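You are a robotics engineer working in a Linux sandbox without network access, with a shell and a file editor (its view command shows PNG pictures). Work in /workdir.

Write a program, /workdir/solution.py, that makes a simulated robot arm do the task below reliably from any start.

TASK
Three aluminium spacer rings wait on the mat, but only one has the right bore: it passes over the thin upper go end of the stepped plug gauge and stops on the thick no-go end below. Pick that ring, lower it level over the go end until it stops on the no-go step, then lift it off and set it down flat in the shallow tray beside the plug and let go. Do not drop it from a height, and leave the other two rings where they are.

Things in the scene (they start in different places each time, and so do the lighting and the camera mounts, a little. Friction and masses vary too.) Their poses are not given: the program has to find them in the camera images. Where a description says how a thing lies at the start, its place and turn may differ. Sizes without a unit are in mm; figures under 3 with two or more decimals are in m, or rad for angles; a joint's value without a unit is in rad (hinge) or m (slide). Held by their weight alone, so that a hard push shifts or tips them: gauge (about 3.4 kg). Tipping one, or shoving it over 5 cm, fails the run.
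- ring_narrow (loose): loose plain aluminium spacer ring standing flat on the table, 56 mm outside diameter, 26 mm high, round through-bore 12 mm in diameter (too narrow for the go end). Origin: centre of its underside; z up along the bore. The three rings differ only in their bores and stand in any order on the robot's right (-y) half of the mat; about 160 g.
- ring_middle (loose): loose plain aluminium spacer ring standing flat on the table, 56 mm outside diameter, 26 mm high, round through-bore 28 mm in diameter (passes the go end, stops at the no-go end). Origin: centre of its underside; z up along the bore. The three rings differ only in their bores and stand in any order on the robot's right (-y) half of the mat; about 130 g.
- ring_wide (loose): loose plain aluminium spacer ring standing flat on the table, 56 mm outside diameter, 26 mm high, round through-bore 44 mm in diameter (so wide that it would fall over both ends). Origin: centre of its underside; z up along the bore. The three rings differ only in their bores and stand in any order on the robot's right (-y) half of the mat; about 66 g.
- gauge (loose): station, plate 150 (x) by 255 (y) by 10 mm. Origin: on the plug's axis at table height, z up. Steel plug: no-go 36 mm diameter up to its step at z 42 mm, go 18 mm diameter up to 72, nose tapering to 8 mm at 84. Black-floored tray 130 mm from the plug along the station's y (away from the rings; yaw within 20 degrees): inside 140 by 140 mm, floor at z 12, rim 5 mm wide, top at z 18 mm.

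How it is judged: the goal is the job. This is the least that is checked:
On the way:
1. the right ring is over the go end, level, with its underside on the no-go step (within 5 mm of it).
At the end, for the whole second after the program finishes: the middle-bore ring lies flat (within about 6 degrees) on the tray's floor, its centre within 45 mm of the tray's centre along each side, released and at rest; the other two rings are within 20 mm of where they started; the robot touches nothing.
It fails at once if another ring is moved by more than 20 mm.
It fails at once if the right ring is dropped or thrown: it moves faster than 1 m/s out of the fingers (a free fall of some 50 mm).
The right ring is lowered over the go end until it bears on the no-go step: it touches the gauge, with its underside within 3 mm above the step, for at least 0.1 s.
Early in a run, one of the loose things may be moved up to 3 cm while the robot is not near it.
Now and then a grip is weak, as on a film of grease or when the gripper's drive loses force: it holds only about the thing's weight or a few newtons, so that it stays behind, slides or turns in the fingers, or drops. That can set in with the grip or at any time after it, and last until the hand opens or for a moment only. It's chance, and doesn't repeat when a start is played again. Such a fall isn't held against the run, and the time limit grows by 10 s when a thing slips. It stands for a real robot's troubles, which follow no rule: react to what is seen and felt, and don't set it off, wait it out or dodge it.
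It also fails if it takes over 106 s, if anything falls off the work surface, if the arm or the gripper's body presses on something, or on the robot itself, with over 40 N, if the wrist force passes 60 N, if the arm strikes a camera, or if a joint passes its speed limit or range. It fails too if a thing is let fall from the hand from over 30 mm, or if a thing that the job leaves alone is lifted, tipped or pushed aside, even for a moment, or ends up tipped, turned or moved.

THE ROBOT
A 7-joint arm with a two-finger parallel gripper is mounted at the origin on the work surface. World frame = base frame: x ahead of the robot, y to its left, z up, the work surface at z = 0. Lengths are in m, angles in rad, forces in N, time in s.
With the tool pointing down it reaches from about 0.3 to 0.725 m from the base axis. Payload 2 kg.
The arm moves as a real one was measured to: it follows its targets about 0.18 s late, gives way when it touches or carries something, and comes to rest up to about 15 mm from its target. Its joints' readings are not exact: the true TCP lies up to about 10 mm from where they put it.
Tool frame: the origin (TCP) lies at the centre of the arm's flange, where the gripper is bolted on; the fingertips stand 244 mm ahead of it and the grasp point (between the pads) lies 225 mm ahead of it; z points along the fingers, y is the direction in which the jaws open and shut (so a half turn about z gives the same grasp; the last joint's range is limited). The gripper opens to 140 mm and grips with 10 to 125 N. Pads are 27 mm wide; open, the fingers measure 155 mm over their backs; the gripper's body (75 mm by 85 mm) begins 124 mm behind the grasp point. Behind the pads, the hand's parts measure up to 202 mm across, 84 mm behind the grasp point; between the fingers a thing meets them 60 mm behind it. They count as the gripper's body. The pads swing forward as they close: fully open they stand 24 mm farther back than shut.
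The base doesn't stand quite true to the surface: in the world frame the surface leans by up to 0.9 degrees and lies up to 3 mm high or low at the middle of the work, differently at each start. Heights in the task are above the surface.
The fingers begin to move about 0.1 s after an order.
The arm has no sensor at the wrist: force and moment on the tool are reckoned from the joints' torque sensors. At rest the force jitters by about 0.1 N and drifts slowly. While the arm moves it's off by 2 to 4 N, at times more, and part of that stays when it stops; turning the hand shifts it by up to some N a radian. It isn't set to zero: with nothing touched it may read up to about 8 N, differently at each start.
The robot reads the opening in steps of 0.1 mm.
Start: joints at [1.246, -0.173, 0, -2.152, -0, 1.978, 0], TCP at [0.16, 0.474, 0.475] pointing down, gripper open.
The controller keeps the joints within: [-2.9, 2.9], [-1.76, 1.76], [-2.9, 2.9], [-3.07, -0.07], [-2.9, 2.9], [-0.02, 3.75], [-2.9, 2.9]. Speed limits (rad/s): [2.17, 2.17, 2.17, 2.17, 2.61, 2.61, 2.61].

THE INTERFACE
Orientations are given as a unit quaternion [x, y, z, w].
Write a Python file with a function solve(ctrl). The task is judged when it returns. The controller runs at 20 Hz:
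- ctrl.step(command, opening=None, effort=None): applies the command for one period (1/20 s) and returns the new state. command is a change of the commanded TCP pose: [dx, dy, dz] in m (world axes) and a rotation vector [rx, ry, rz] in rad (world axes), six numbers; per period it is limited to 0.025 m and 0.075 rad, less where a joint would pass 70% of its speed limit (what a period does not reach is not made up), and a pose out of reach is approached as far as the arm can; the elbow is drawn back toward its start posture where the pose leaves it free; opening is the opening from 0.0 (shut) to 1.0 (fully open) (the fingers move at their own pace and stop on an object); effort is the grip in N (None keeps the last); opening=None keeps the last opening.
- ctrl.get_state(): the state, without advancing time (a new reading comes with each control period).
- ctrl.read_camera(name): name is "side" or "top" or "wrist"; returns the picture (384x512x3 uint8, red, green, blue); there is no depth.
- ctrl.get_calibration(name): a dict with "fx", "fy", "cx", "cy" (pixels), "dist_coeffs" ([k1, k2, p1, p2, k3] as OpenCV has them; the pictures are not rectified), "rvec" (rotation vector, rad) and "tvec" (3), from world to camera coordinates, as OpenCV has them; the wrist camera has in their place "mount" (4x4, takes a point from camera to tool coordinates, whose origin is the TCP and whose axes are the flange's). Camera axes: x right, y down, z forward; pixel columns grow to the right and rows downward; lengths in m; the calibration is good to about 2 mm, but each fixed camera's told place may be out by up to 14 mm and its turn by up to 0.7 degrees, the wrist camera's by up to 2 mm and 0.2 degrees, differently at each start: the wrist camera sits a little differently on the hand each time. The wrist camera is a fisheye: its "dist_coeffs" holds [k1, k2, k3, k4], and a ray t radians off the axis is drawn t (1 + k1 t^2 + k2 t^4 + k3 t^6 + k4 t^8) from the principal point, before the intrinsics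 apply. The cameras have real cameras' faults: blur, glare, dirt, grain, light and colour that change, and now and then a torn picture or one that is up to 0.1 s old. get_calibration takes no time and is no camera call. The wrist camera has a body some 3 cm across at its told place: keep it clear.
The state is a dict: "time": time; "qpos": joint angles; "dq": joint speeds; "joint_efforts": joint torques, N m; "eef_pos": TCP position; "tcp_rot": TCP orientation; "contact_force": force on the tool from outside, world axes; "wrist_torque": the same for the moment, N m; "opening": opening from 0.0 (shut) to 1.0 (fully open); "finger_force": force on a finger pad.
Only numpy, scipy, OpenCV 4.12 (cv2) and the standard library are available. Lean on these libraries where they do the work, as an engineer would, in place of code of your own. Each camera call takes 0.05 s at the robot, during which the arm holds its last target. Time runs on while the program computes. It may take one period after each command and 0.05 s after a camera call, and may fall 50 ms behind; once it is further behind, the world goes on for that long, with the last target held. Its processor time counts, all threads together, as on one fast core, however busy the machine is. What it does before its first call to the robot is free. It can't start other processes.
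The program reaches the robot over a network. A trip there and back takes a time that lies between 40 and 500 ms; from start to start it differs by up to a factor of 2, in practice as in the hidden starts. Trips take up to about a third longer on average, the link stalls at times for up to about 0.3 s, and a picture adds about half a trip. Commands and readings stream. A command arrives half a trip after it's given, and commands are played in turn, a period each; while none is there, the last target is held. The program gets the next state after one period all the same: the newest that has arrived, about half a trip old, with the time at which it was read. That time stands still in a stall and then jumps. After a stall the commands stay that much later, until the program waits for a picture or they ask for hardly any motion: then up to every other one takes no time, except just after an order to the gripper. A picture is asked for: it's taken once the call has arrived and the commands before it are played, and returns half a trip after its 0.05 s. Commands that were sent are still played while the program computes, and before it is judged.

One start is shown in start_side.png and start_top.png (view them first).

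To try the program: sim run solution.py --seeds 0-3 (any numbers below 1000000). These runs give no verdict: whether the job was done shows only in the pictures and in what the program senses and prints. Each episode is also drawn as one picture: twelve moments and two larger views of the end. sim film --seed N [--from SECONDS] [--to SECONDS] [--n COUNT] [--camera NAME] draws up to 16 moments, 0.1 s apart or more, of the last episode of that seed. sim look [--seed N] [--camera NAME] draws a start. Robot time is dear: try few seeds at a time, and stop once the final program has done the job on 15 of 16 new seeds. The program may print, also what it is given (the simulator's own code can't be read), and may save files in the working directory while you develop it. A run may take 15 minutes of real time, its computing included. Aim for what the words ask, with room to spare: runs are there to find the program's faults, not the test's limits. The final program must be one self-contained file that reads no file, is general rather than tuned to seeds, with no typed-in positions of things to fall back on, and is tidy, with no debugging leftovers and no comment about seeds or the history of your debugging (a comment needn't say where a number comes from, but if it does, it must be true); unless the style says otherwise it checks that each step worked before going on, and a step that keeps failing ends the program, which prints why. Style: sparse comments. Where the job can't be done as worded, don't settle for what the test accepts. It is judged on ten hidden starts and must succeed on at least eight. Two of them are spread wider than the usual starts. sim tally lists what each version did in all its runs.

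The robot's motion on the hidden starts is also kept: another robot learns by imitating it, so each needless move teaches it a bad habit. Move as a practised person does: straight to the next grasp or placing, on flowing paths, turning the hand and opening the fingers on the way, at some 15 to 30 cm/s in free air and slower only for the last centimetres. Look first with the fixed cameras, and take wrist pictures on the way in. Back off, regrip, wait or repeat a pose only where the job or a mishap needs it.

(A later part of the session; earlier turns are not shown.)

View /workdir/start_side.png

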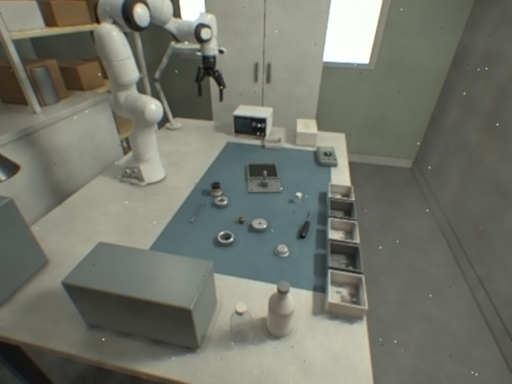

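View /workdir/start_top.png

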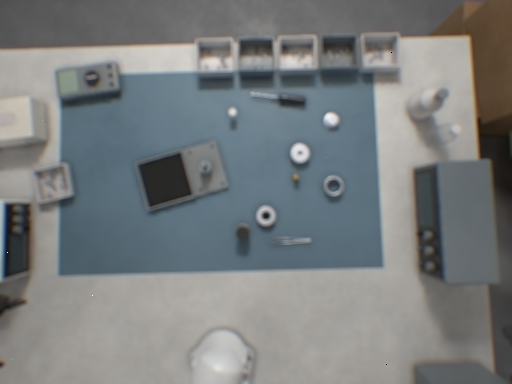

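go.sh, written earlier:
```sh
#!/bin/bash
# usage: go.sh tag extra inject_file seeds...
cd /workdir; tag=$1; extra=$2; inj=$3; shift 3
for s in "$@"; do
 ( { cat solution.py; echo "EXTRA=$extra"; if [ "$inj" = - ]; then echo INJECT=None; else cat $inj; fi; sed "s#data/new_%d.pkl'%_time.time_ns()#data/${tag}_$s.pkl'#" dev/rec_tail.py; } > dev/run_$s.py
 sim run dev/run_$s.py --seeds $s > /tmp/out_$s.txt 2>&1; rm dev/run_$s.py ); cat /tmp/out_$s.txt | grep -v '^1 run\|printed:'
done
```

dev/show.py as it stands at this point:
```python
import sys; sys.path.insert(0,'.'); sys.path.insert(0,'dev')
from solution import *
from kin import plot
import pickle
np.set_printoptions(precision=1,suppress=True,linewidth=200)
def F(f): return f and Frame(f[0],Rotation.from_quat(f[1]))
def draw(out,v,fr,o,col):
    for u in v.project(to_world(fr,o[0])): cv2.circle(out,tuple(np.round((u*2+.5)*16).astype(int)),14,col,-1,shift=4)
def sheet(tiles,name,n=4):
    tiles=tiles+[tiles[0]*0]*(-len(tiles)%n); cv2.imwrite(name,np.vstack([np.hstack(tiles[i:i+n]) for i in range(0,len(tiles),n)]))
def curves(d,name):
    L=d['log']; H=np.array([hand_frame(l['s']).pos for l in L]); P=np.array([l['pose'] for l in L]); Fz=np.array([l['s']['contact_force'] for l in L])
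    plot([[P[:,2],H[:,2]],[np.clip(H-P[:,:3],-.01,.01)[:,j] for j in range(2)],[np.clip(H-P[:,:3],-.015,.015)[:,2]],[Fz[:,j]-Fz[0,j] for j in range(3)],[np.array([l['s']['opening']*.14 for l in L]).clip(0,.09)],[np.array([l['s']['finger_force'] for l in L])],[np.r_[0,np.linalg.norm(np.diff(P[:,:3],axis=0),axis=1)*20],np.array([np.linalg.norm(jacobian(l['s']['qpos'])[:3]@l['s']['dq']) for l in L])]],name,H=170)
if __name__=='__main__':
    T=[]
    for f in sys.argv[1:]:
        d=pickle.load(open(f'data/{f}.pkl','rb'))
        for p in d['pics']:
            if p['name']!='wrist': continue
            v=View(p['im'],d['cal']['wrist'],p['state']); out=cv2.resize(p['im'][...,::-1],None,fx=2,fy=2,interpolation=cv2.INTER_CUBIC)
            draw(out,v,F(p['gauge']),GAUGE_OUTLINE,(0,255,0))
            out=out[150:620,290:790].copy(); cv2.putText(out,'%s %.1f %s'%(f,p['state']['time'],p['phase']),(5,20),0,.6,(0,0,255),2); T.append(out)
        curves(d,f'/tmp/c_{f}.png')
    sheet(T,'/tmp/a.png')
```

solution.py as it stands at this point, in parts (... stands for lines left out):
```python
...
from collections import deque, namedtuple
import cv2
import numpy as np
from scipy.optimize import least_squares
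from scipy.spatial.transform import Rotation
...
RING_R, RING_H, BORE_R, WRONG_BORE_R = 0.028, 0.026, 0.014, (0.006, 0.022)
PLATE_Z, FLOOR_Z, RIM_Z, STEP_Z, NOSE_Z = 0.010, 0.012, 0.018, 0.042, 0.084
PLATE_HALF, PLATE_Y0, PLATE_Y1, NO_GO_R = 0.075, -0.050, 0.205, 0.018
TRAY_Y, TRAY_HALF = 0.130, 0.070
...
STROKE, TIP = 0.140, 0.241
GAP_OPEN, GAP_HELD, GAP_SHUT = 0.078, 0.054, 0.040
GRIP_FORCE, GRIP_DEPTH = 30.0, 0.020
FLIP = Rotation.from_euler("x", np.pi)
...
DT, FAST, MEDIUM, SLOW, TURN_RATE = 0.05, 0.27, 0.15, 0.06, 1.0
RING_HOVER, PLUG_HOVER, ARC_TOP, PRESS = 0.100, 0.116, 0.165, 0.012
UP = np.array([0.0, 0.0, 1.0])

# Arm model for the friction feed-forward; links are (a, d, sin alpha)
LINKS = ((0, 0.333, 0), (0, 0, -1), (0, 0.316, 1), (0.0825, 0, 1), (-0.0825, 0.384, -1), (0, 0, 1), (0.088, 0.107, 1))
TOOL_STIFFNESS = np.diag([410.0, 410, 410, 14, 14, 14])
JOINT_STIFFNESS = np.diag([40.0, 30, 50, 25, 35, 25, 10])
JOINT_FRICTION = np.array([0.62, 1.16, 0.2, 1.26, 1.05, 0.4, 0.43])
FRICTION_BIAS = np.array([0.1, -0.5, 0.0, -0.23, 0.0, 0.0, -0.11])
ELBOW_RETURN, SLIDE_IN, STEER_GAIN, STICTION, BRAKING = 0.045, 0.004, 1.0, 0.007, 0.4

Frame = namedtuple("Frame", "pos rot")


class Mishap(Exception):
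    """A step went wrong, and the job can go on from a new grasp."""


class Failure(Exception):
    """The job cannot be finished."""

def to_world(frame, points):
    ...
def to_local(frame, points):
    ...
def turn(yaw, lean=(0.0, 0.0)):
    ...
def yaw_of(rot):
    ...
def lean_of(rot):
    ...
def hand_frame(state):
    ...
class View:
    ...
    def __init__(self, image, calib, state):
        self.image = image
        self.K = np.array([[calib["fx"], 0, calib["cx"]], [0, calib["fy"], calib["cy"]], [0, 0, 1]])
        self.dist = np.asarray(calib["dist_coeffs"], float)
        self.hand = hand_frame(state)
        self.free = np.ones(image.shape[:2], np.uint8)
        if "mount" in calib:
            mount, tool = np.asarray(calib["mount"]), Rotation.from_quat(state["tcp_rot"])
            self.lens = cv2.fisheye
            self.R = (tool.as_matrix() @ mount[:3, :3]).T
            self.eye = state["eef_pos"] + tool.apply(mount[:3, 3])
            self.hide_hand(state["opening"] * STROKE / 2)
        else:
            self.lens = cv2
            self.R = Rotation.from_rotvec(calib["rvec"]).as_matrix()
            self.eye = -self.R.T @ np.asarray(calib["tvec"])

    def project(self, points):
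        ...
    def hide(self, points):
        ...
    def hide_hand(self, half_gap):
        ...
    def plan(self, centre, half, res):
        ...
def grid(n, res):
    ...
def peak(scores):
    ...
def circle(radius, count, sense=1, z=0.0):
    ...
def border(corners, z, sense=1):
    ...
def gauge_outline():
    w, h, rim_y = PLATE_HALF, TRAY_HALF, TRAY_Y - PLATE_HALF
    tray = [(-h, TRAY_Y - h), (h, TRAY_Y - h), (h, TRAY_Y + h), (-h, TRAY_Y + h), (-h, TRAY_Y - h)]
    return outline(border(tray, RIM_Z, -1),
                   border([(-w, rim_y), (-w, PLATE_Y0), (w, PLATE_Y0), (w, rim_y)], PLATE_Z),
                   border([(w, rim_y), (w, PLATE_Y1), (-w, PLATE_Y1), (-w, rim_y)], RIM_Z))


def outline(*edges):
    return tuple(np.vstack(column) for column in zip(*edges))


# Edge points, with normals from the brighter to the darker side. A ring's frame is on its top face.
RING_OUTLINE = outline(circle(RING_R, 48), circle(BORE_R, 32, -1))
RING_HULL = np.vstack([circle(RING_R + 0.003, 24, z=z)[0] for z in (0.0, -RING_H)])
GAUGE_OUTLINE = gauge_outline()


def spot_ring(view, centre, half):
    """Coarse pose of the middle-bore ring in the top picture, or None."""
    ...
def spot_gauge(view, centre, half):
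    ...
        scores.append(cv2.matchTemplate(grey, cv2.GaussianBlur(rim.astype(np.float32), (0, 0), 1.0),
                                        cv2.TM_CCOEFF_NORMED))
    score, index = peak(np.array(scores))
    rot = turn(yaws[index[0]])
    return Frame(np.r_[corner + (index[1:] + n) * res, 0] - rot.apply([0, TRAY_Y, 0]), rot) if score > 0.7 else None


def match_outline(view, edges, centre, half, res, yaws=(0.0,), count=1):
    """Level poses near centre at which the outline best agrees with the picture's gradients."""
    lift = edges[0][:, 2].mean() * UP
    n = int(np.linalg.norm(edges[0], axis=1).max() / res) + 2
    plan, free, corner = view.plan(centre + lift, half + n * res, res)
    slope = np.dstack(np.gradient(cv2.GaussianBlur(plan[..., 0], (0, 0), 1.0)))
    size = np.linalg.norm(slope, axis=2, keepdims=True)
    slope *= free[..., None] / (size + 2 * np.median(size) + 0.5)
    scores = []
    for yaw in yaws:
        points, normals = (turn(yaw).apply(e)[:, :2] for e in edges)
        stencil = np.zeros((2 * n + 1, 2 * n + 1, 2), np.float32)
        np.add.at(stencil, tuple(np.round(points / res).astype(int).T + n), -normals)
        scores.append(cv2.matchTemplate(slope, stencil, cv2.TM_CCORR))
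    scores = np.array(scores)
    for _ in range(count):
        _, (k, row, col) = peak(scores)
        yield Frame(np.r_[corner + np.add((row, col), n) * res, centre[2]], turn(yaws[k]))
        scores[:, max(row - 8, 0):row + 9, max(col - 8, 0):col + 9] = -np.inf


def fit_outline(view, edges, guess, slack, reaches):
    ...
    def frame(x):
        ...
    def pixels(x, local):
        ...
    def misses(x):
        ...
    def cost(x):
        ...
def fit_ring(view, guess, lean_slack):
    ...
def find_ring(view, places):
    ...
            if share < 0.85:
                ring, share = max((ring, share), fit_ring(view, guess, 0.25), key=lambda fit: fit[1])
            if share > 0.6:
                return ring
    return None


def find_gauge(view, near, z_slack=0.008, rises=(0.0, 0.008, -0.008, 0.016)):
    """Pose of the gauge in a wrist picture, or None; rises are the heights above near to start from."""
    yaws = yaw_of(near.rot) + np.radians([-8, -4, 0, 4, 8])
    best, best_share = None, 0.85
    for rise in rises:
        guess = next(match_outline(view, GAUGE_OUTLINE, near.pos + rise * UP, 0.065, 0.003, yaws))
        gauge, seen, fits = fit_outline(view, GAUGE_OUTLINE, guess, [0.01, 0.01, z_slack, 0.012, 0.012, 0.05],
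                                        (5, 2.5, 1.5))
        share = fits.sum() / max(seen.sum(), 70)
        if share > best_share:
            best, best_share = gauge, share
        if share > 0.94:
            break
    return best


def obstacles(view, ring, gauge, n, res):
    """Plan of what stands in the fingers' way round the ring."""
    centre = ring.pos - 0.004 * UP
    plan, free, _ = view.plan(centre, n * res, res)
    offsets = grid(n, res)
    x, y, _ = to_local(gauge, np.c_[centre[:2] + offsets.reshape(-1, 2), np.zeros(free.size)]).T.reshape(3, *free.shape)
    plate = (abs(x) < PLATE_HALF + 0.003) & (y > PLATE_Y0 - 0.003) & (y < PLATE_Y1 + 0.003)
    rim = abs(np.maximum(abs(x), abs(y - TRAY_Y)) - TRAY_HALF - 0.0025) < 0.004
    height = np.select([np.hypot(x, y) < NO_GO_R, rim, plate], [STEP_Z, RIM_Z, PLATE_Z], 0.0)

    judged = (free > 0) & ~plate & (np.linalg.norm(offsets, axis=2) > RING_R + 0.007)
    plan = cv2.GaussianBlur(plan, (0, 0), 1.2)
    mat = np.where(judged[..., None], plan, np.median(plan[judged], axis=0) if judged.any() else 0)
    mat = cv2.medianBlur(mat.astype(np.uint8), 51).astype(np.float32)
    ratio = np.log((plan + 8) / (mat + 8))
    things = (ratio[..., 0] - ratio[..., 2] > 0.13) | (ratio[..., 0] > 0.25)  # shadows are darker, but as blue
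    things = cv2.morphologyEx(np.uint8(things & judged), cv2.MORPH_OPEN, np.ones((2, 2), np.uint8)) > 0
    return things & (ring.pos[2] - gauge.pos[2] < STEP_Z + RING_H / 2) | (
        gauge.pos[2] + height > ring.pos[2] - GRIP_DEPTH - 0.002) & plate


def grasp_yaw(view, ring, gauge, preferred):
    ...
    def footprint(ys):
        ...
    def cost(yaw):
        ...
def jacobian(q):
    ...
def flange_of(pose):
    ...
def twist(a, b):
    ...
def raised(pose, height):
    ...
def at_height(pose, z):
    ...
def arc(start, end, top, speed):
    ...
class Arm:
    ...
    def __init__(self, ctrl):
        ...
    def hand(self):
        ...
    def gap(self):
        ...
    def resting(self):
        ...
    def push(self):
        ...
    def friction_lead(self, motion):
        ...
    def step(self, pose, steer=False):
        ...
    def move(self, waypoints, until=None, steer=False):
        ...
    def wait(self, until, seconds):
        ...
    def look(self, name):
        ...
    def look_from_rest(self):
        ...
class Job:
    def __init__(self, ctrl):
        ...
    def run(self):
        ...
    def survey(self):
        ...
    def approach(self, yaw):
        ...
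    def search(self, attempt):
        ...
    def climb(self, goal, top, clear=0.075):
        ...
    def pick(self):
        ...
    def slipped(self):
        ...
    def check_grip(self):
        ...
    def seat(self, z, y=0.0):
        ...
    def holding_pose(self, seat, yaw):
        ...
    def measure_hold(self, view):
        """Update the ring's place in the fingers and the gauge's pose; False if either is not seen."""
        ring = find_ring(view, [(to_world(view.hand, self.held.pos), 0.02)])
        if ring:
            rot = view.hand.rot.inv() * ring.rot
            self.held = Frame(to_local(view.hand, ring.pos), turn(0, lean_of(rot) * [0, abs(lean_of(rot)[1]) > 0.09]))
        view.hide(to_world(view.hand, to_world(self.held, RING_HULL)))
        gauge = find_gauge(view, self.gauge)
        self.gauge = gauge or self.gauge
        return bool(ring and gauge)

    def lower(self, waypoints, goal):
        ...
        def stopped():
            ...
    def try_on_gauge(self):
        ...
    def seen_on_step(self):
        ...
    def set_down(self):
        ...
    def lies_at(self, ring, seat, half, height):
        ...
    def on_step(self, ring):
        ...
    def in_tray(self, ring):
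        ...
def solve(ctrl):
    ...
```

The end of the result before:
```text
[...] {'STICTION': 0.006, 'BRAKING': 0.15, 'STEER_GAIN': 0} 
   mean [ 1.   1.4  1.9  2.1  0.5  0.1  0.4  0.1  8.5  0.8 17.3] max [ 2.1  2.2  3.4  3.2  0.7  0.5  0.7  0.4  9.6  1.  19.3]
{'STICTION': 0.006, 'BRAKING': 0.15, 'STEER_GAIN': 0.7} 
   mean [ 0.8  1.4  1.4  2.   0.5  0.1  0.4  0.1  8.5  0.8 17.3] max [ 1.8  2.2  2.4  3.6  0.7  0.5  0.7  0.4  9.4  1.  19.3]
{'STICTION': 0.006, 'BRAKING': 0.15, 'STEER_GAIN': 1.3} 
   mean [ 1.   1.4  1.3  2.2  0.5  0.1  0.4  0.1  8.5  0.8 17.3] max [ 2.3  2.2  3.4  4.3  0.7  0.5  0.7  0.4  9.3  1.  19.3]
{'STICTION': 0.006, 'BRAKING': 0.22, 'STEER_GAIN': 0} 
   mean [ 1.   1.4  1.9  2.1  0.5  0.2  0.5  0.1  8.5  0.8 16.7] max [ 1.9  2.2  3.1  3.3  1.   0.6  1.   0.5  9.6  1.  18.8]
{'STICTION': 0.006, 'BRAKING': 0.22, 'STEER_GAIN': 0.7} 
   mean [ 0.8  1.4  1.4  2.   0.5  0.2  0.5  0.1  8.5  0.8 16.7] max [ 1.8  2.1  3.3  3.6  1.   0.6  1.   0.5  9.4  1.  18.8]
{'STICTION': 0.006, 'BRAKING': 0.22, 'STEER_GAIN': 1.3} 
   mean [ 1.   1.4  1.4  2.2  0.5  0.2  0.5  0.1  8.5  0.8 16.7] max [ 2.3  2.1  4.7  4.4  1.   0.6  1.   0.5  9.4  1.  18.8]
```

```bash
cd /workdir; python3 - <<'E'
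s=open('solution.py').read()
def rep(a,b):
    global s
    assert s.count(a)==1,(s.count(a),a); s=s.replace(a,b)
rep("0.045, 0.004, 1.0, 0.007, 0.4","0.045, 0.004, 0.7, 0.006, 0.22")
rep("""    things = (ratio[..., 0] - ratio[..., 2] > 0.13) | (ratio[..., 0] > 0.25)  # shadows are darker, but as blue
    things = cv2.morphologyEx(np.uint8(things & judged), cv2.MORPH_OPEN, np.ones((2, 2), np.uint8)) > 0
""","""    things = ratio[..., 2] < -0.9
    for sign, least in ((ratio[..., 0] - ratio[..., 2], 0.07), (ratio[..., 0], 0.10)):  # shadows stay dark and blue
        things |= sign > least + 3 * np.median(abs(sign))
    things = cv2.morphologyEx(np.uint8(things & judged), cv2.MORPH_OPEN, np.ones((2, 2), np.uint8)) > 0
""")
open('solution.py','w').write(s)
E
python3 dev/t2.py >/dev/null; dev/go.sh b 1 - 0 4 2 3
```

View /tmp/a.png

```text
seed 0: ran (18.72 s, 0.05 s of it while the program computed)
  peaks (forces smoothed over 0.04 s; joint_speed as a share of its limit): {'wrist_N': 12.69, 'joint_speed': 0.33}
      ring 4.9 s [ 458.  -361.    27.2] [-0.2  0. ] in gauge [  -4.8 -421.3   27.2] hand [ 451.6 -362.8   98.5] yaw -50
      picked [-0.2  0.  20.1] yaw -50
      hold True [-2.1  0.6 24. ] [-0.  0.] gauge [609.6  15.1   6.4] hand [601.   15.4 108. ]
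      lower 12.0 s -> 1.5 xy err [-1.1  0.7]
      lower 14.7 s -> 3.0 xy err [-0.4 -2.2]
      ring 17.3 s [653.  131.9  45.6] [-0.1  0. ] in gauge [  2.8 124.6  39. ] hand [654.4 135.1 125.8] yaw -50
    done
seed 0 drawn, picture: /workdir/pics/film_17_0.png
seed 4: ran (18.86 s, 0.07 s of it while the program computed)
  peaks (forces smoothed over 0.04 s; joint_speed as a share of its limit): {'wrist_N': 12.98, 'joint_speed': 0.46}
      ring 4.2 s [493.  -44.5  27.6] [-0.1 -0.2] in gauge [   6.8 -120.6   27.6] hand [471.5 -33.5  94.9] yaw 40
      picked [-0.8  0.  19.6] yaw 40
      hold True [-1.8  0.3 22.3] [-0.  0.] gauge [541.7  63.4   3.1] hand [523.8  70.9 110.6]
      lower 11.2 s -> 0.5 xy err [0.1 0.3]
      lower 14.3 s -> 1.6 xy err [ 0.1 -2. ]
      ring 17.4 s [580.6 183.   40.2] [-0.1 -0.1] in gauge [  3.4 125.4  38.2] hand [581.8 185.7 119.6] yaw 5
    done
seed 4 drawn, picture: /workdir/pics/film_18_4.png
seed 2: ran (19.49 s, 0.2 s of it while the program computed)
  peaks (forces smoothed over 0.04 s; joint_speed as a share of its limit): {'wrist_N': 12.35, 'joint_speed': 0.26}
      ring 4.7 s [ 563.2 -158.3   25.9] [-0.2  0.1] in gauge [ 114.7 -301.3   25.9] hand [ 569.3 -147.5   98. ] yaw -25
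      picked [-0.1  0.  20.5] yaw -25
      hold True [-1.6  0.8 20.6] [-0.  0.] gauge [531.7 176.7   5.4] hand [524.1 174.  108. ]
      lower 12.0 s -> -1.9 xy err [ 0.1 -0.7]
      lower 15.1 s -> -0.5 xy err [ 0.  -0.8]
      ring 18.0 s [569.3 297.7  43.3] [-0.1  0. ] in gauge [  2.6 126.9  37.3] hand [570.4 301.9 121.6] yaw -25
    done
seed 2 drawn, picture: /workdir/pics/film_19_2.png
seed 3: ran (12.71 s, 0.29 s of it while the program computed)
  peaks (forces smoothed over 0.04 s; joint_speed as a share of its limit): {'wrist_N': 4.95, 'joint_speed': 0.31}
      ring 4.8 s [ 695.  -177.9   28.7] [-0.   0.1] in gauge [ 114.2 -194.4   28.7] hand [ 695.5 -178.3   98.5] yaw -25
      picked [ 0.2  0.  19.4] yaw -25
      hold False [ 0.2  0.  19.4] [-0.  0.] gauge [577.9   8.4   2.9] hand [573.5   9.2 109.6]
      hold False [ 0.2  0.  19.4] [-0.  0.] gauge [577.5   8.4   3. ] hand [573.6   9.2 109.6]
      hold False [ 0.2  0.  19.4] [-0.  0.] gauge [577.5   8.4   3. ] hand [573.6   9.2 109.6]
      hold False [ 0.2  0.  19.4] [-0.  0.] gauge [577.5   8.4   3. ] hand [573.6   9.2 109.6]
    STOPPED the ring could not be brought down on the gauge's step
seed 3 drawn, picture: /workdir/pics/film_20_3.png
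```

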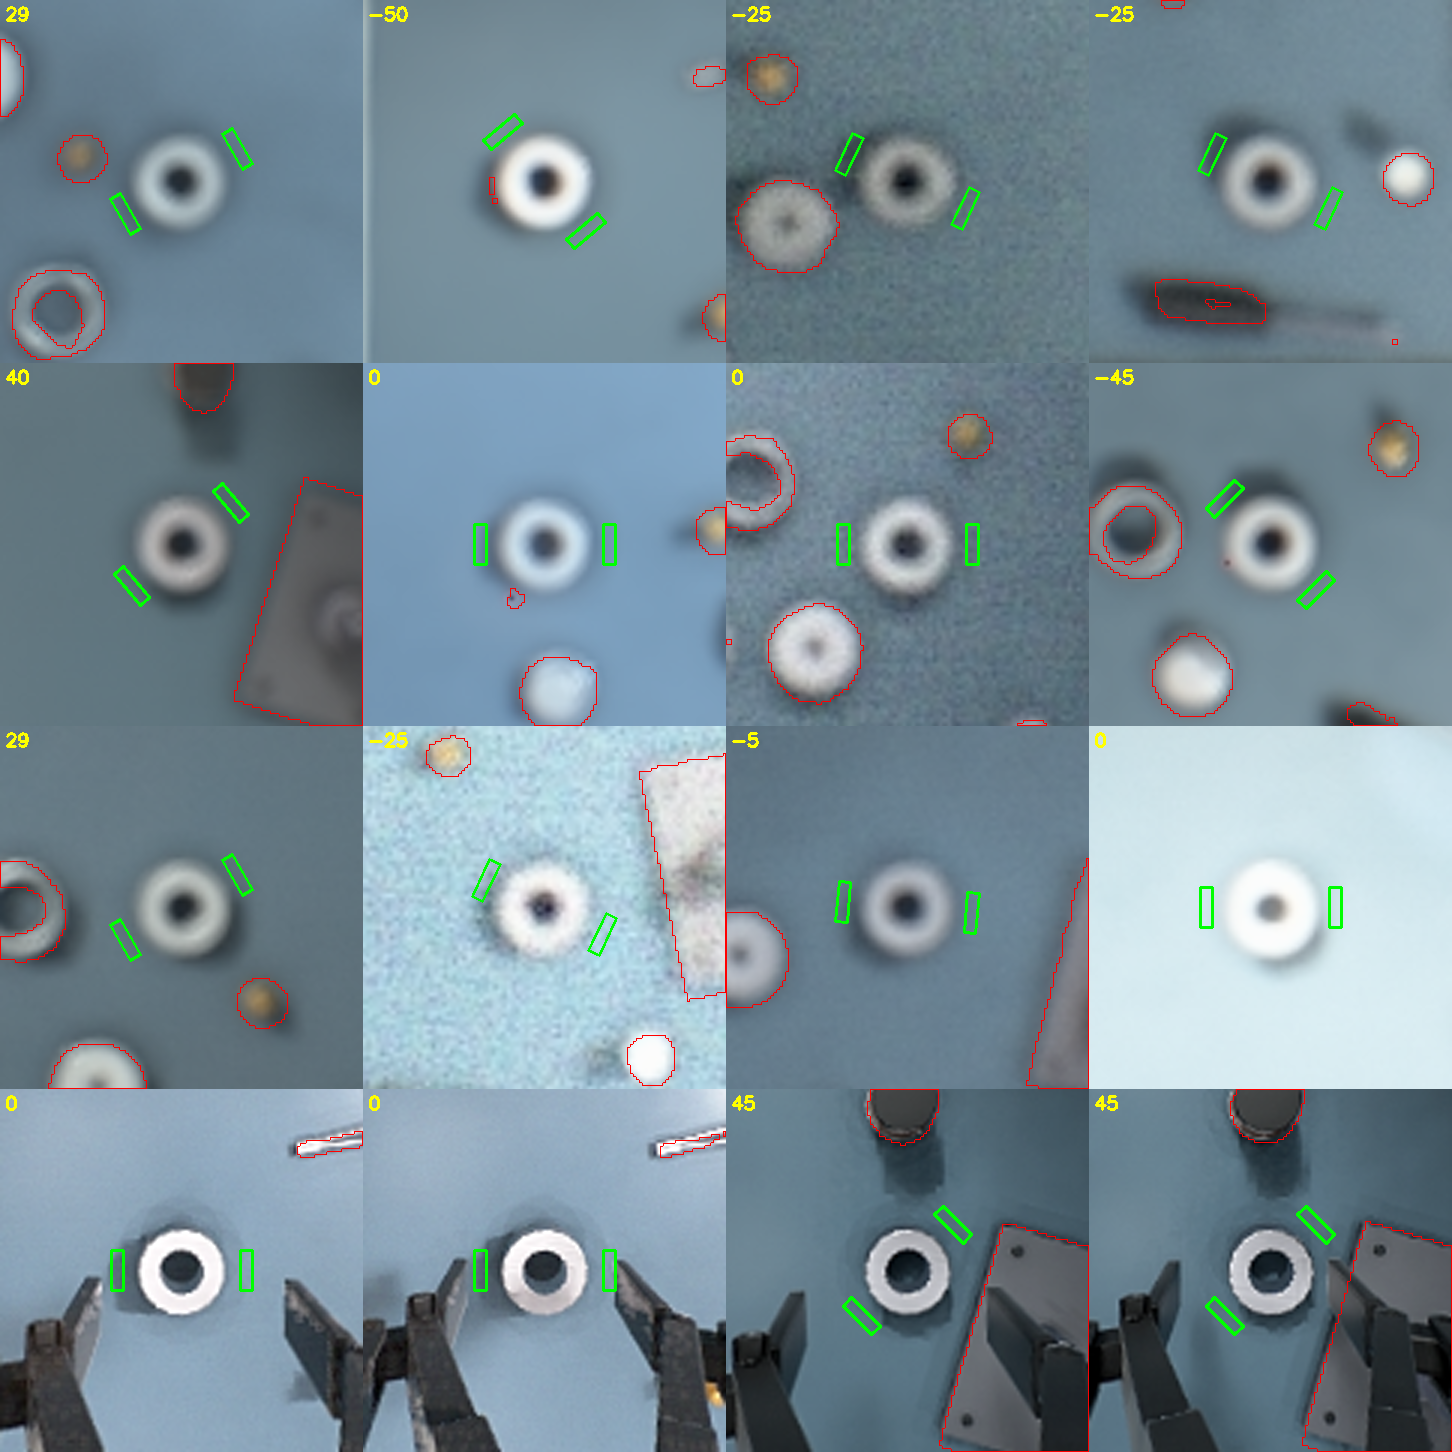

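```bash
cd /workdir; python3 - <<'E'
import sys; sys.path.insert(0,'dev')
from show import *
T=[]
for f in('b_0','b_4','b_2','b_3'):
    d=pickle.load(open(f'data/{f}.pkl','rb'))
    P=[p for p in d['pics'] if p['name']=='wrist'][1:4]
    for p in P: T.append(cv2.resize(p['im'][170:270,215:315,::-1],None,fx=4.5,fy=4.5,interpolation=cv2.INTER_CUBIC))
    curves(d,f'/tmp/c_{f}.png')
T=[T[i*3+j] for j in range(3) for i in range(4)]
sheet(T,'/tmp/a.png',4)
E
```

View /tmp/a.png

View /tmp/c_b_2.png

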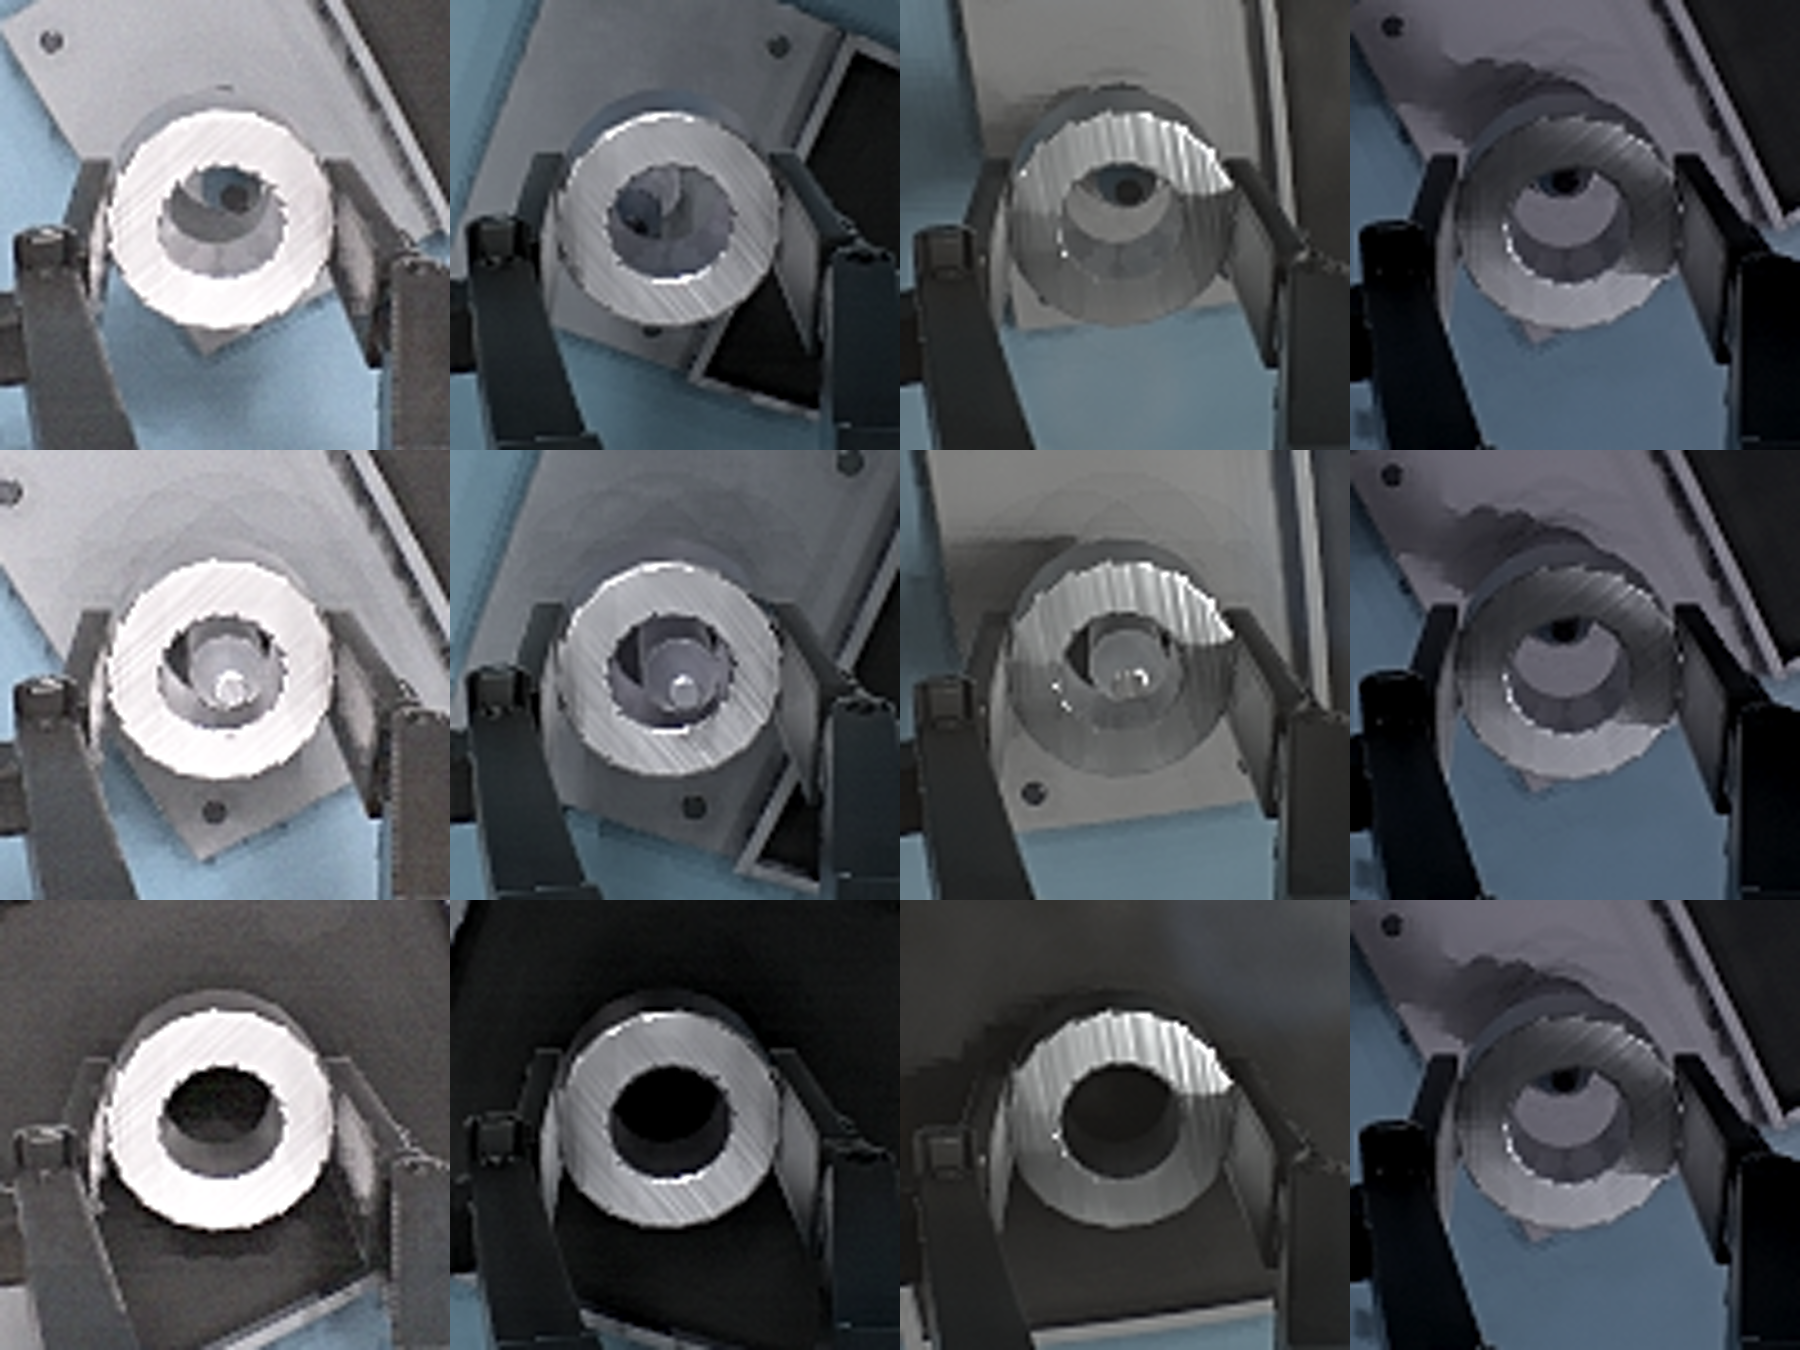

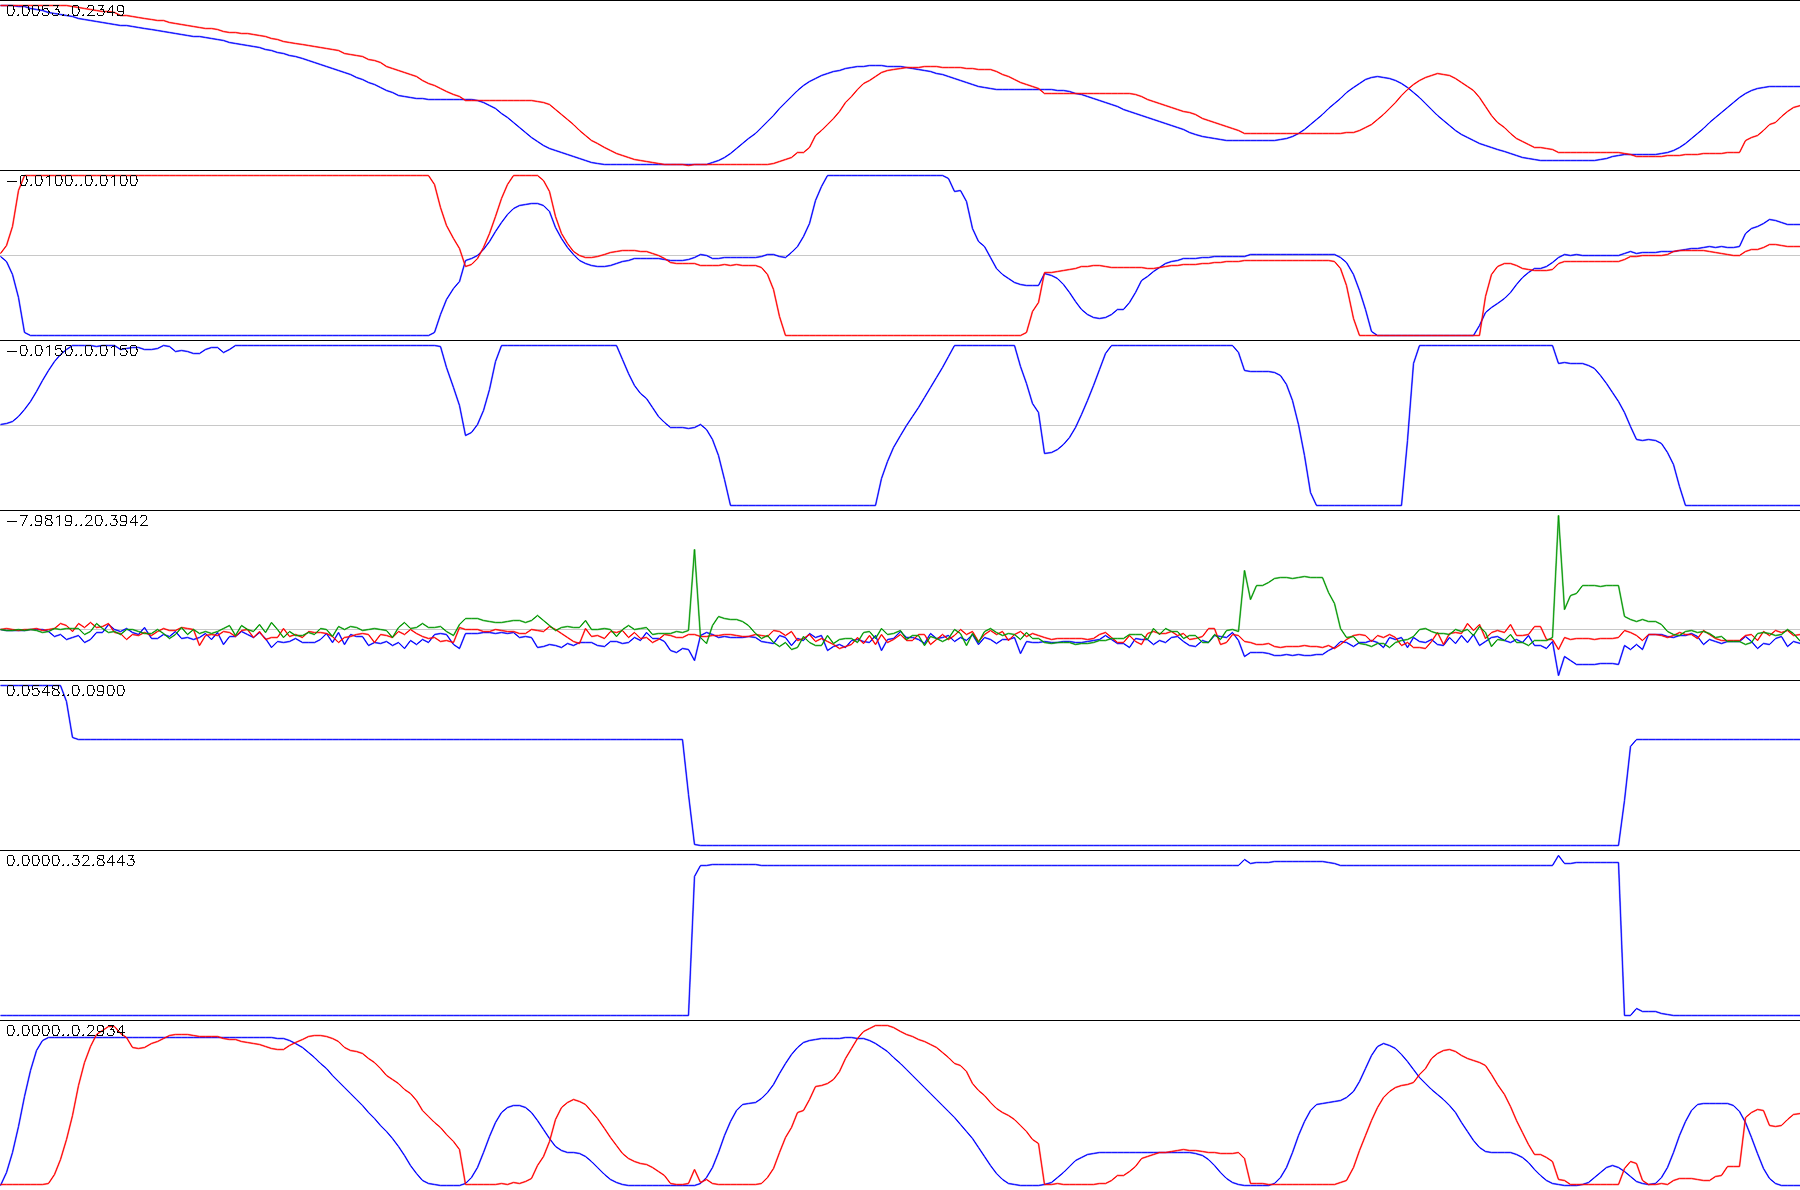

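```bash
cd /workdir; cp solution.py dev/v1.py; python3 - <<'E'
s=open('solution.py').read()
def rep(a,b):
    global s
    assert s.count(a)==1,(s.count(a),a); s=s.replace(a,b)
a=s.index("def match_outline"); b=s.index("def find_gauge")
s=s[:a]+'''def slopes(picture):
    """Gradient of each colour as a complex number: along the rows plus i times along the columns."""
    rows, cols = np.gradient(cv2.GaussianBlur(picture, (0, 0), 0.8), axis=(0, 1))
    return rows + 1j * cols


def match_outline(view, shape, centre, half, res, yaws=(0.0,), count=1):
    """Level poses near centre at which the outline best agrees with the picture's gradients."""
    n = int(np.linalg.norm(shape.points, axis=1).max() / res) + 2
    plan, free, corner = view.plan(centre + shape.points[:, 2].mean() * UP, half + n * res, res)
    field = -slopes(plan[..., 0]) if shape.signed else np.sum(slopes(plan) ** 2, 2)
    field *= free / (abs(field) + (2 if shape.signed else 8) * np.median(abs(field)) + 0.5)
    field = np.float32(np.dstack([field.real, field.imag]))
    scores = []
    for yaw in yaws:
        normals = (turn(yaw).apply(shape.normals) @ [1, 1j, 0]) ** (1 if shape.signed else 2)
        cells = np.round(turn(yaw).apply(shape.points)[:, :2] / res).astype(int) + n
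        stencil = np.zeros((2 * n + 1, 2 * n + 1, 2), np.float32)
        np.add.at(stencil, tuple(cells.T), np.c_[normals.real, normals.imag])
        scores.append(cv2.matchTemplate(field, stencil, cv2.TM_CCORR))
    scores = np.array(scores)
    for _ in range(count):
        _, (k, row, col) = peak(scores)
        yield Frame(np.r_[corner + np.add((row, col), n) * res, centre[2]], turn(yaws[k]))
        scores[:, max(row - 1, 0):row + 2, max(col - 1, 0):col + 2] = -np.inf


def fit_outline(view, shape, guess, slack, reaches):
    """Refine a pose on the picture's edges. Returns it, with the points in sight and those that fit.

    slack is the expected error along and about the guess's axes; reaches are search widths in pixels.
    """
    points = shape.points
    slack, x = np.r_[slack, 0.4], np.zeros(7)  # the last unknown is the bloom of bright faces, in pixels

    def frame(x):
        return Frame(to_world(guess, x[:3]), guess.rot * Rotation.from_rotvec(x[3:6]))

    def pixels(x, local):
        return view.project(to_world(frame(x), local))

    def colours(where):
        return cv2.remap(view.smooth, np.float32(where), None, cv2.INTER_CUBIC)

    def misses(x):
        return np.sum((pixels(x, points) - found) * out, 1) + x[6]

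    def cost(x):
        m = misses(x)[good] / max(0.4, reach / 5)
        return np.r_[np.sign(m) * np.sqrt(np.log1p(m * m)), x / slack]

    for reach in reaches:
        at = pixels(x, points)
        along = pixels(x, points + 1e-3 * np.cross(UP, shape.normals)) - at
        along /= np.linalg.norm(along, axis=1, keepdims=True)
        out = along[:, ::-1] * [-1, 1]
        steps = np.arange(-reach - 0.5, reach + 0.6, 0.25)
        probes = at[:, None] + steps[:, None] * out[:, None]
        left, middle, right = (colours(probes + k * along[:, None]) for k in (-1, 0, 1))
        profile = (left + middle + right) / 3
        fall = profile[:, :-4] - profile[:, 4:]
        fall = fall[..., 0] if shape.signed else np.linalg.norm(fall, axis=2)
        best = fall.argmax(1)
        found = at + steps[best + 2, None] * out
        sideways = abs(left - right)[np.arange(len(best)), best + 2].mean(1)
        seen = cv2.remap(view.free, np.float32(probes), None, cv2.INTER_NEAREST).all(1)
        good = seen & (fall.max(1) > np.maximum(1.5, 1.3 * sideways)) & (best > 0) & (best < fall.shape[1] - 1)
        x = least_squares(cost, x, x_scale=slack, max_nfev=8, ftol=1e-3).x
    return frame(x), seen, good & (abs(misses(x)) < 0.7)


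def fit_ring(view, guess, slack, reaches):
    """The share of fitting points on the worse of the ring's two circles, and its pose."""
    ring, seen, fits = fit_outline(view, RING_OUTLINE, guess, slack, reaches)
    outer = np.linalg.norm(RING_OUTLINE.points, axis=1) > (RING_R + BORE_R) / 2
    return min(fits[part].sum() / max(seen[part].sum(), part.sum() / 2) for part in (outer, ~outer)), ring


def best_fit(fits, enough, least):
    """From (share, pose) pairs, the first pose that is good enough, else the best above least, else None."""
    best = None
    for share, pose in fits:
        if share > enough:
            return pose
        if share > least:
            least, best = share, pose
    return best


def find_ring(view, places):
    """Pose of the middle-bore ring in a wrist picture, or None; places are (centre, half width) to search."""
    return best_fit((fit_ring(view, guess, [0.01, 0.01, 0.01, lean, lean, 0.001], reaches)
                     for lean, reaches in ((0.01, (2.5, 1.5)), (0.25, (4, 2.5, 1.5))) for centre, half in places
                     for guess in match_outline(view, RING_OUTLINE, centre, half, 0.002, count=2 + int(half / 0.1))),
                    0.75, 0.6)


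def find_held_ring(view, held):
    """Pose of the ring between the fingers, where it can only have slid or swung, or None."""
    def fits():
        expected = Frame(to_world(view.hand, held.pos), view.hand.rot * held.rot)
        yield fit_ring(view, expected, [0.003, 0.002, 0.003, 0.005, 0.01, 0.001], (2, 1.5))
        for depth in (0.018, 0.010, 0.003):
            for guess in match_outline(view, RING_OUTLINE, to_world(view.hand, depth * UP), 0.018, 0.0015):
                yield fit_ring(view, Frame(guess.pos, view.hand.rot), [0.005, 0.002, 0.008, 0.005, 0.3, 0.001],
                               (3, 2, 1.5))
    return best_fit(fits(), 0.6, 0.5)


'''+s[b:]
a=s.index("    yaws = yaw_of(near.rot)"); b=s.index("def obstacles")
s=s[:a]+'''    def fits():
        yaws = yaw_of(near.rot) + np.radians([-8, -4, 0, 4, 8])
        for rise in rises:
            for guess in match_outline(view, GAUGE_OUTLINE, near.pos + rise * UP, 0.065, 0.003, yaws):
                gauge, seen, fitting = fit_outline(view, GAUGE_OUTLINE, guess,
                                                   [0.01, 0.01, z_slack, 0.012, 0.012, 0.05], (5, 2.5, 1.5))
                yield fitting.sum() / max(seen.sum(), 70), gauge
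    return best_fit(fits(), 0.93, 0.85)


'''+s[b:]
rep('Frame = namedtuple("Frame", "pos rot")\n','''Frame = namedtuple("Frame", "pos rot")
# Edge points with normals that leave the part's face; signed if that face is always the brighter side in red
Outline = namedtuple("Outline", "points normals signed")
''')
rep("""def outline(*edges):
    return tuple(np.vstack(column) for column in zip(*edges))""","""def outline(*edges, signed):
    return Outline(*(np.vstack(column) for column in zip(*edges)), signed)""")
rep("(-w, rim_y)], RIM_Z))","(-w, rim_y)], RIM_Z), signed=True)")
rep("# Edge points, with normals from the brighter to the darker side. A ring's frame is on its top face.","# A ring's frame is on its top face")
rep("circle(BORE_R, 32, -1))","circle(BORE_R, 32, -1), signed=False)")
rep("        self.image = image\n","        self.image = image\n        self.smooth = cv2.GaussianBlur(np.float32(image), (0, 0), 0.7)\n")
rep("ring = find_ring(view, [(to_world(view.hand, self.held.pos), 0.02)])","ring = find_held_ring(view, self.held)")
rep("""    things = cv2.morphologyEx(np.uint8(things & judged), cv2.MORPH_OPEN, np.ones((2, 2), np.uint8)) > 0
""","""    _, labels, stats, _ = cv2.connectedComponentsWithStats(np.uint8(things & judged))
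    things = (labels > 0) & (stats[labels, cv2.CC_STAT_AREA] > 35)
""")
open('solution.py','w').write(s)
E
sed -i 's/for u in v.project(to_world(fr,o\[0\]))/for u in v.project(to_world(fr,o.points))/' dev/show.py
cat > dev/t3.py <<'E'
import sys; sys.path.insert(0,'dev')
from show import *
import solution as S, time
SH=[]
_bf=S.best_fit
def bf(fits,a,b):
    def g():
        for sh,p in fits: SH.append(round(sh,2)); yield sh,p
    return _bf(g(),a,b)
S.best_fit=bf
def shares():
    o=[float(x) for x in SH]; SH.clear(); return o
if __name__=='__main__':
  for f in sys.argv[1:]:
    d=pickle.load(open(f'data/{f}.pkl','rb'))
    for p in d['pics']:
        if p['name']!='wrist': continue
        v=View(p['im'],d['cal']['wrist'],p['state']); g0=F(p['gauge']); g0=Frame(np.r_[g0.pos[:2],max(g0.pos[2],-.003)],turn(yaw_of(g0.rot))); t=time.time()
        if p['state']['opening']>.5:
            r=find_ring(v,[(F(p['ring']).pos,.06)]); print(f,'%.1f'%p['state']['time'],'free',r and r.pos*1e3,r and np.degrees(lean_of(r.rot)),shares(),'%.3f'%(time.time()-t))
        else:
            h=F(p['held']); r=find_held_ring(v,h); t=time.time()-t; sh=shares(); v.hide(to_world(v.hand,to_world(h,RING_HULL))); g=find_gauge(v,g0)
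            print(f,'%.1f'%p['state']['time'],p['phase'],h.pos*1e3,'held',r and to_local(v.hand,r.pos)*1e3,r and np.degrees(lean_of(v.hand.rot.inv()*r.rot)),sh,'%.3f'%t,'| gauge',g and g.pos*1e3,shares(),'ring-gauge',g and r and g.rot.apply(to_local(g,to_world(r,-RING_H*UP)))*1e3)
E
python3 dev/t3.py a_0 a_4 b_0 b_4 b_2 b_3
```

```text
a_0 4.6 free [ 460.2 -358.1   26.8] [-0.2  0. ] [0.96] 0.033
a_0 8.8 free [ 459.6 -353.    27. ] [-0.2  0.1] [1.0] 0.016
a_0 13.7 try_on_gauge [-0.   0.  15.4] held [ 0.   1.1 17.1] [ 0.  -0.2] [0.77] 0.012 | gauge [611.7  14.    6.8] [1.0] ring-gauge [-9.2 14.3 91.1]
a_0 15.3 lowered [ 0.2  1.1 16.7] held [-0.   1.  17.4] [ 0.  -0.1] [0.88] 0.018 | gauge [610.1  17.6   5.9] [1.0] ring-gauge [12.8 12.1 84.3]
a_0 15.6 lowered [ 0.2  1.1 16.7] held [ 0.1  0.9 17.2] [ 0.  -0.1] [0.85] 0.016 | gauge [609.3  17.8   5.9] [1.0] ring-gauge [14.  11.8 84. ]
a_0 16.9 measure_hold [ 0.9  1.1 14.5] held [ 0.1  1.  17. ] [ 0.  -0.2] [0.78] 0.013 | gauge [609.4  17.2   6.4] [1.0] ring-gauge [ 8.  13.5 97.5]
a_0 19.2 lowered [-0.3  0.9 17.8] held [-0.3  0.9 18.3] [ 0.  -0.1] [0.88] 0.021 | gauge [609.   19.3   5.8] [1.0] ring-gauge [ 0.7 -1.9 43.2]
a_0 19.5 lowered [-0.3  0.9 17.8] held [-0.3  1.  18.3] [-0.  -0.1] [0.85] 0.010 | gauge [609.   19.3   5.9] [1.0] ring-gauge [ 0.8 -1.9 43.2]
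a_0 21.0 measure_hold [-0.1  1.1 17.8] held [ 0.   1.1 17.3] [-0. -0.] [0.81] 0.010 | gauge [609.   17.2   5.5] [1.0] ring-gauge [-2.9 -1.3 97.7]
a_0 23.0 lowered [ 0.3  1.1 16.4] held [-0.   0.9 17.3] [ 0.  -0.2] [0.77] 0.015 | gauge [609.9  17.9   6. ] [1.0] ring-gauge [13.8 18.3 83.9]
a_0 23.3 lowered [ 0.3  1.1 16.4] held [ 0.1  0.9 17.2] [ 0.  -0.1] [0.81] 0.012 | gauge [609.  18.   6.] [1.0] ring-gauge [15.1 18.2 83.8]
a_0 24.8 measure_hold [ 0.8  1.  15. ] held [ 0.2  1.  17. ] [-0.  -0.3] [0.75] 0.013 | gauge [609.5  17.6   6.4] [1.0] ring-gauge [ 6.8 19.1 88.9]
a_0 27.2 lowered [-0.2  0.9 17.9] held [-0.3  1.1 18.5] [ 0.  -0.1] [0.78] 0.015 | gauge [609.   19.4   5.6] [1.0] ring-gauge [ 0.4 -2.  43.5]
a_0 27.5 lowered [-0.2  0.9 17.9] held [-0.2  1.1 18.3] [ 0.  -0.1] [0.78] 0.011 | gauge [608.9  19.4   5.8] [1.0] ring-gauge [ 0.6 -2.  43.1]
a_4 3.9 free [494.1 -43.   28.2] [-0.1 -0.2] [1.0] 0.016
a_4 8.4 try_on_gauge [-3.5  0.  15.7] held [-5.6  0.1 15.6] [ 0.1 -0.2] [0.78] 0.013 | gauge [543.1  63.4   3.8] [0.98] ring-gauge [-22.4   9.3 100.1]
a_4 13.7 lowered [-6.1  0.2 17. ] held [-7.3  0.4 18.9] [-0.  0.] [0.82] 0.014 | gauge [541.1  65.4   1.8] [0.99] ring-gauge [ 3.3 -1.8 42.9]
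a_4 21.9 lowered [-6.1  0.2 17. ] held [-8.8  0.2 20.6] [-0.  -0.1] [1.0] 0.013 | gauge [541.2  66.1   4.8] [0.98] ring-gauge [ 38.1 118.6   9.8]
b_0 4.9 free [ 458.  -361.    27.1] [-0.2 -0. ] [1.0] 0.027
b_0 10.2 try_on_gauge [-0.2  0.  20.1] held [-1.8  0.5 23.2] [ 0. -0.] [0.91] 0.022 | gauge [609.6  15.1   6.4] [1.0] ring-gauge [-9.4  2.  98.8]
b_0 12.3 lowered [-2.1  0.6 24. ] held [-2.1  0.5 24.2] [-0. -0.] [0.88] 0.012 | gauge [608.7  17.8   6.2] [1.0] ring-gauge [-0.6 -1.8 43.9]
b_0 15.1 lowered [-2.1  0.6 24. ] held [-1.8  0.5 23.5] [-0.  -0.1] [0.96] 0.010 | gauge [609.3  18.7   9.4] [1.0] ring-gauge [ 42.8 116.6  11.6]
b_0 17.3 free [653.  131.9  45.9] [-0.1 -0.1] [1.0] 0.018
b_4 4.2 free [493.2 -44.4  27. ] [-0.1 -0.2] [1.0] 0.018
b_4 8.9 try_on_gauge [-0.8  0.  19.6] held [-1.8  0.4 22. ] [ 0. -0.] [0.81] 0.015 | gauge [541.7  63.4   2.9] [0.99] ring-gauge [-19.7   7.8 103.7]
b_4 11.6 lowered [-1.8  0.3 22.3] held [-1.7  0.2 22. ] [-0.   0.1] [0.81] 0.012 | gauge [540.7  65.6   2.2] [1.0] ring-gauge [ 0.6 -1.5 43.1]
b_4 14.9 lowered [-1.8  0.3 22.3] held [-1.4  0.2 21.6] [-0. -0.] [0.93] 0.011 | gauge [541.3  66.2   4.6] [0.99] ring-gauge [ 38.3 119.8  10.2]
b_4 17.4 free [580.7 183.   39.9] [-0.1 -0. ] [1.0] 0.017
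b_2 4.7 free [ 563.2 -158.2   26. ] [-0.1  0.1] [1.0] 0.017
b_2 10.1 try_on_gauge [-0.1  0.  20.5] held [-1.5  0.6 21.7] [ 0.  -0.4] [0.78] 0.013 | gauge [531.6 176.7   5.6] [0.96] ring-gauge [-8.5 -1.7 98.1]
b_2 12.6 lowered [-1.6  0.8 20.6] held [-0.4  0.8 17.3] [-0.  -8.7] [0.56, 0.82] 0.033 | gauge [530.1 178.7   5. ] [0.96] ring-gauge [ 5.7 -5.  37.4]
b_2 15.5 lowered [-1.6  0.8 20.6] held [-1.6  0.6 21.7] [-0.  -0.4] [0.94] 0.013 | gauge [530.4 179.6   6.9] [0.96] ring-gauge [ 37.6 120.8  11.7]
b_2 18.0 free [569.3 297.8  43.5] [-0.1  0. ] [1.0] 0.018
b_3 4.8 free [ 694.9 -177.9   29. ] [0.  0.1] [1.0] 0.016
b_3 9.4 try_on_gauge [ 0.2  0.  19.4] held [ 0.2  0.3 19.5] [ 0.1 -0. ] [0.75] 0.013 | gauge [577.9   8.4   2.9] [0.96] ring-gauge [ -4.1   1.  100.2]
b_3 10.0 measure_hold [ 0.2  0.  19.4] held [ 0.3  0.3 19.4] [0. 0.] [0.81] 0.012 | gauge [577.5   8.4   3. ] [0.96] ring-gauge [ -3.5   1.  100. ]
b_3 10.6 measure_hold [ 0.2  0.  19.4] held [ 0.1  0.2 19.6] [ 0.1 -0.1] [0.74] 0.013 | gauge [577.5   8.4   2.9] [0.96] ring-gauge [ -3.7   1.  100.3]
b_3 11.2 measure_hold [ 0.2  0.  19.4] held [ 0.2  0.3 19.6] [ 0.1 -0. ] [0.74] 0.015 | gauge [577.5   8.4   3. ] [0.96] ring-gauge [ -3.6   1.  100.1]
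```

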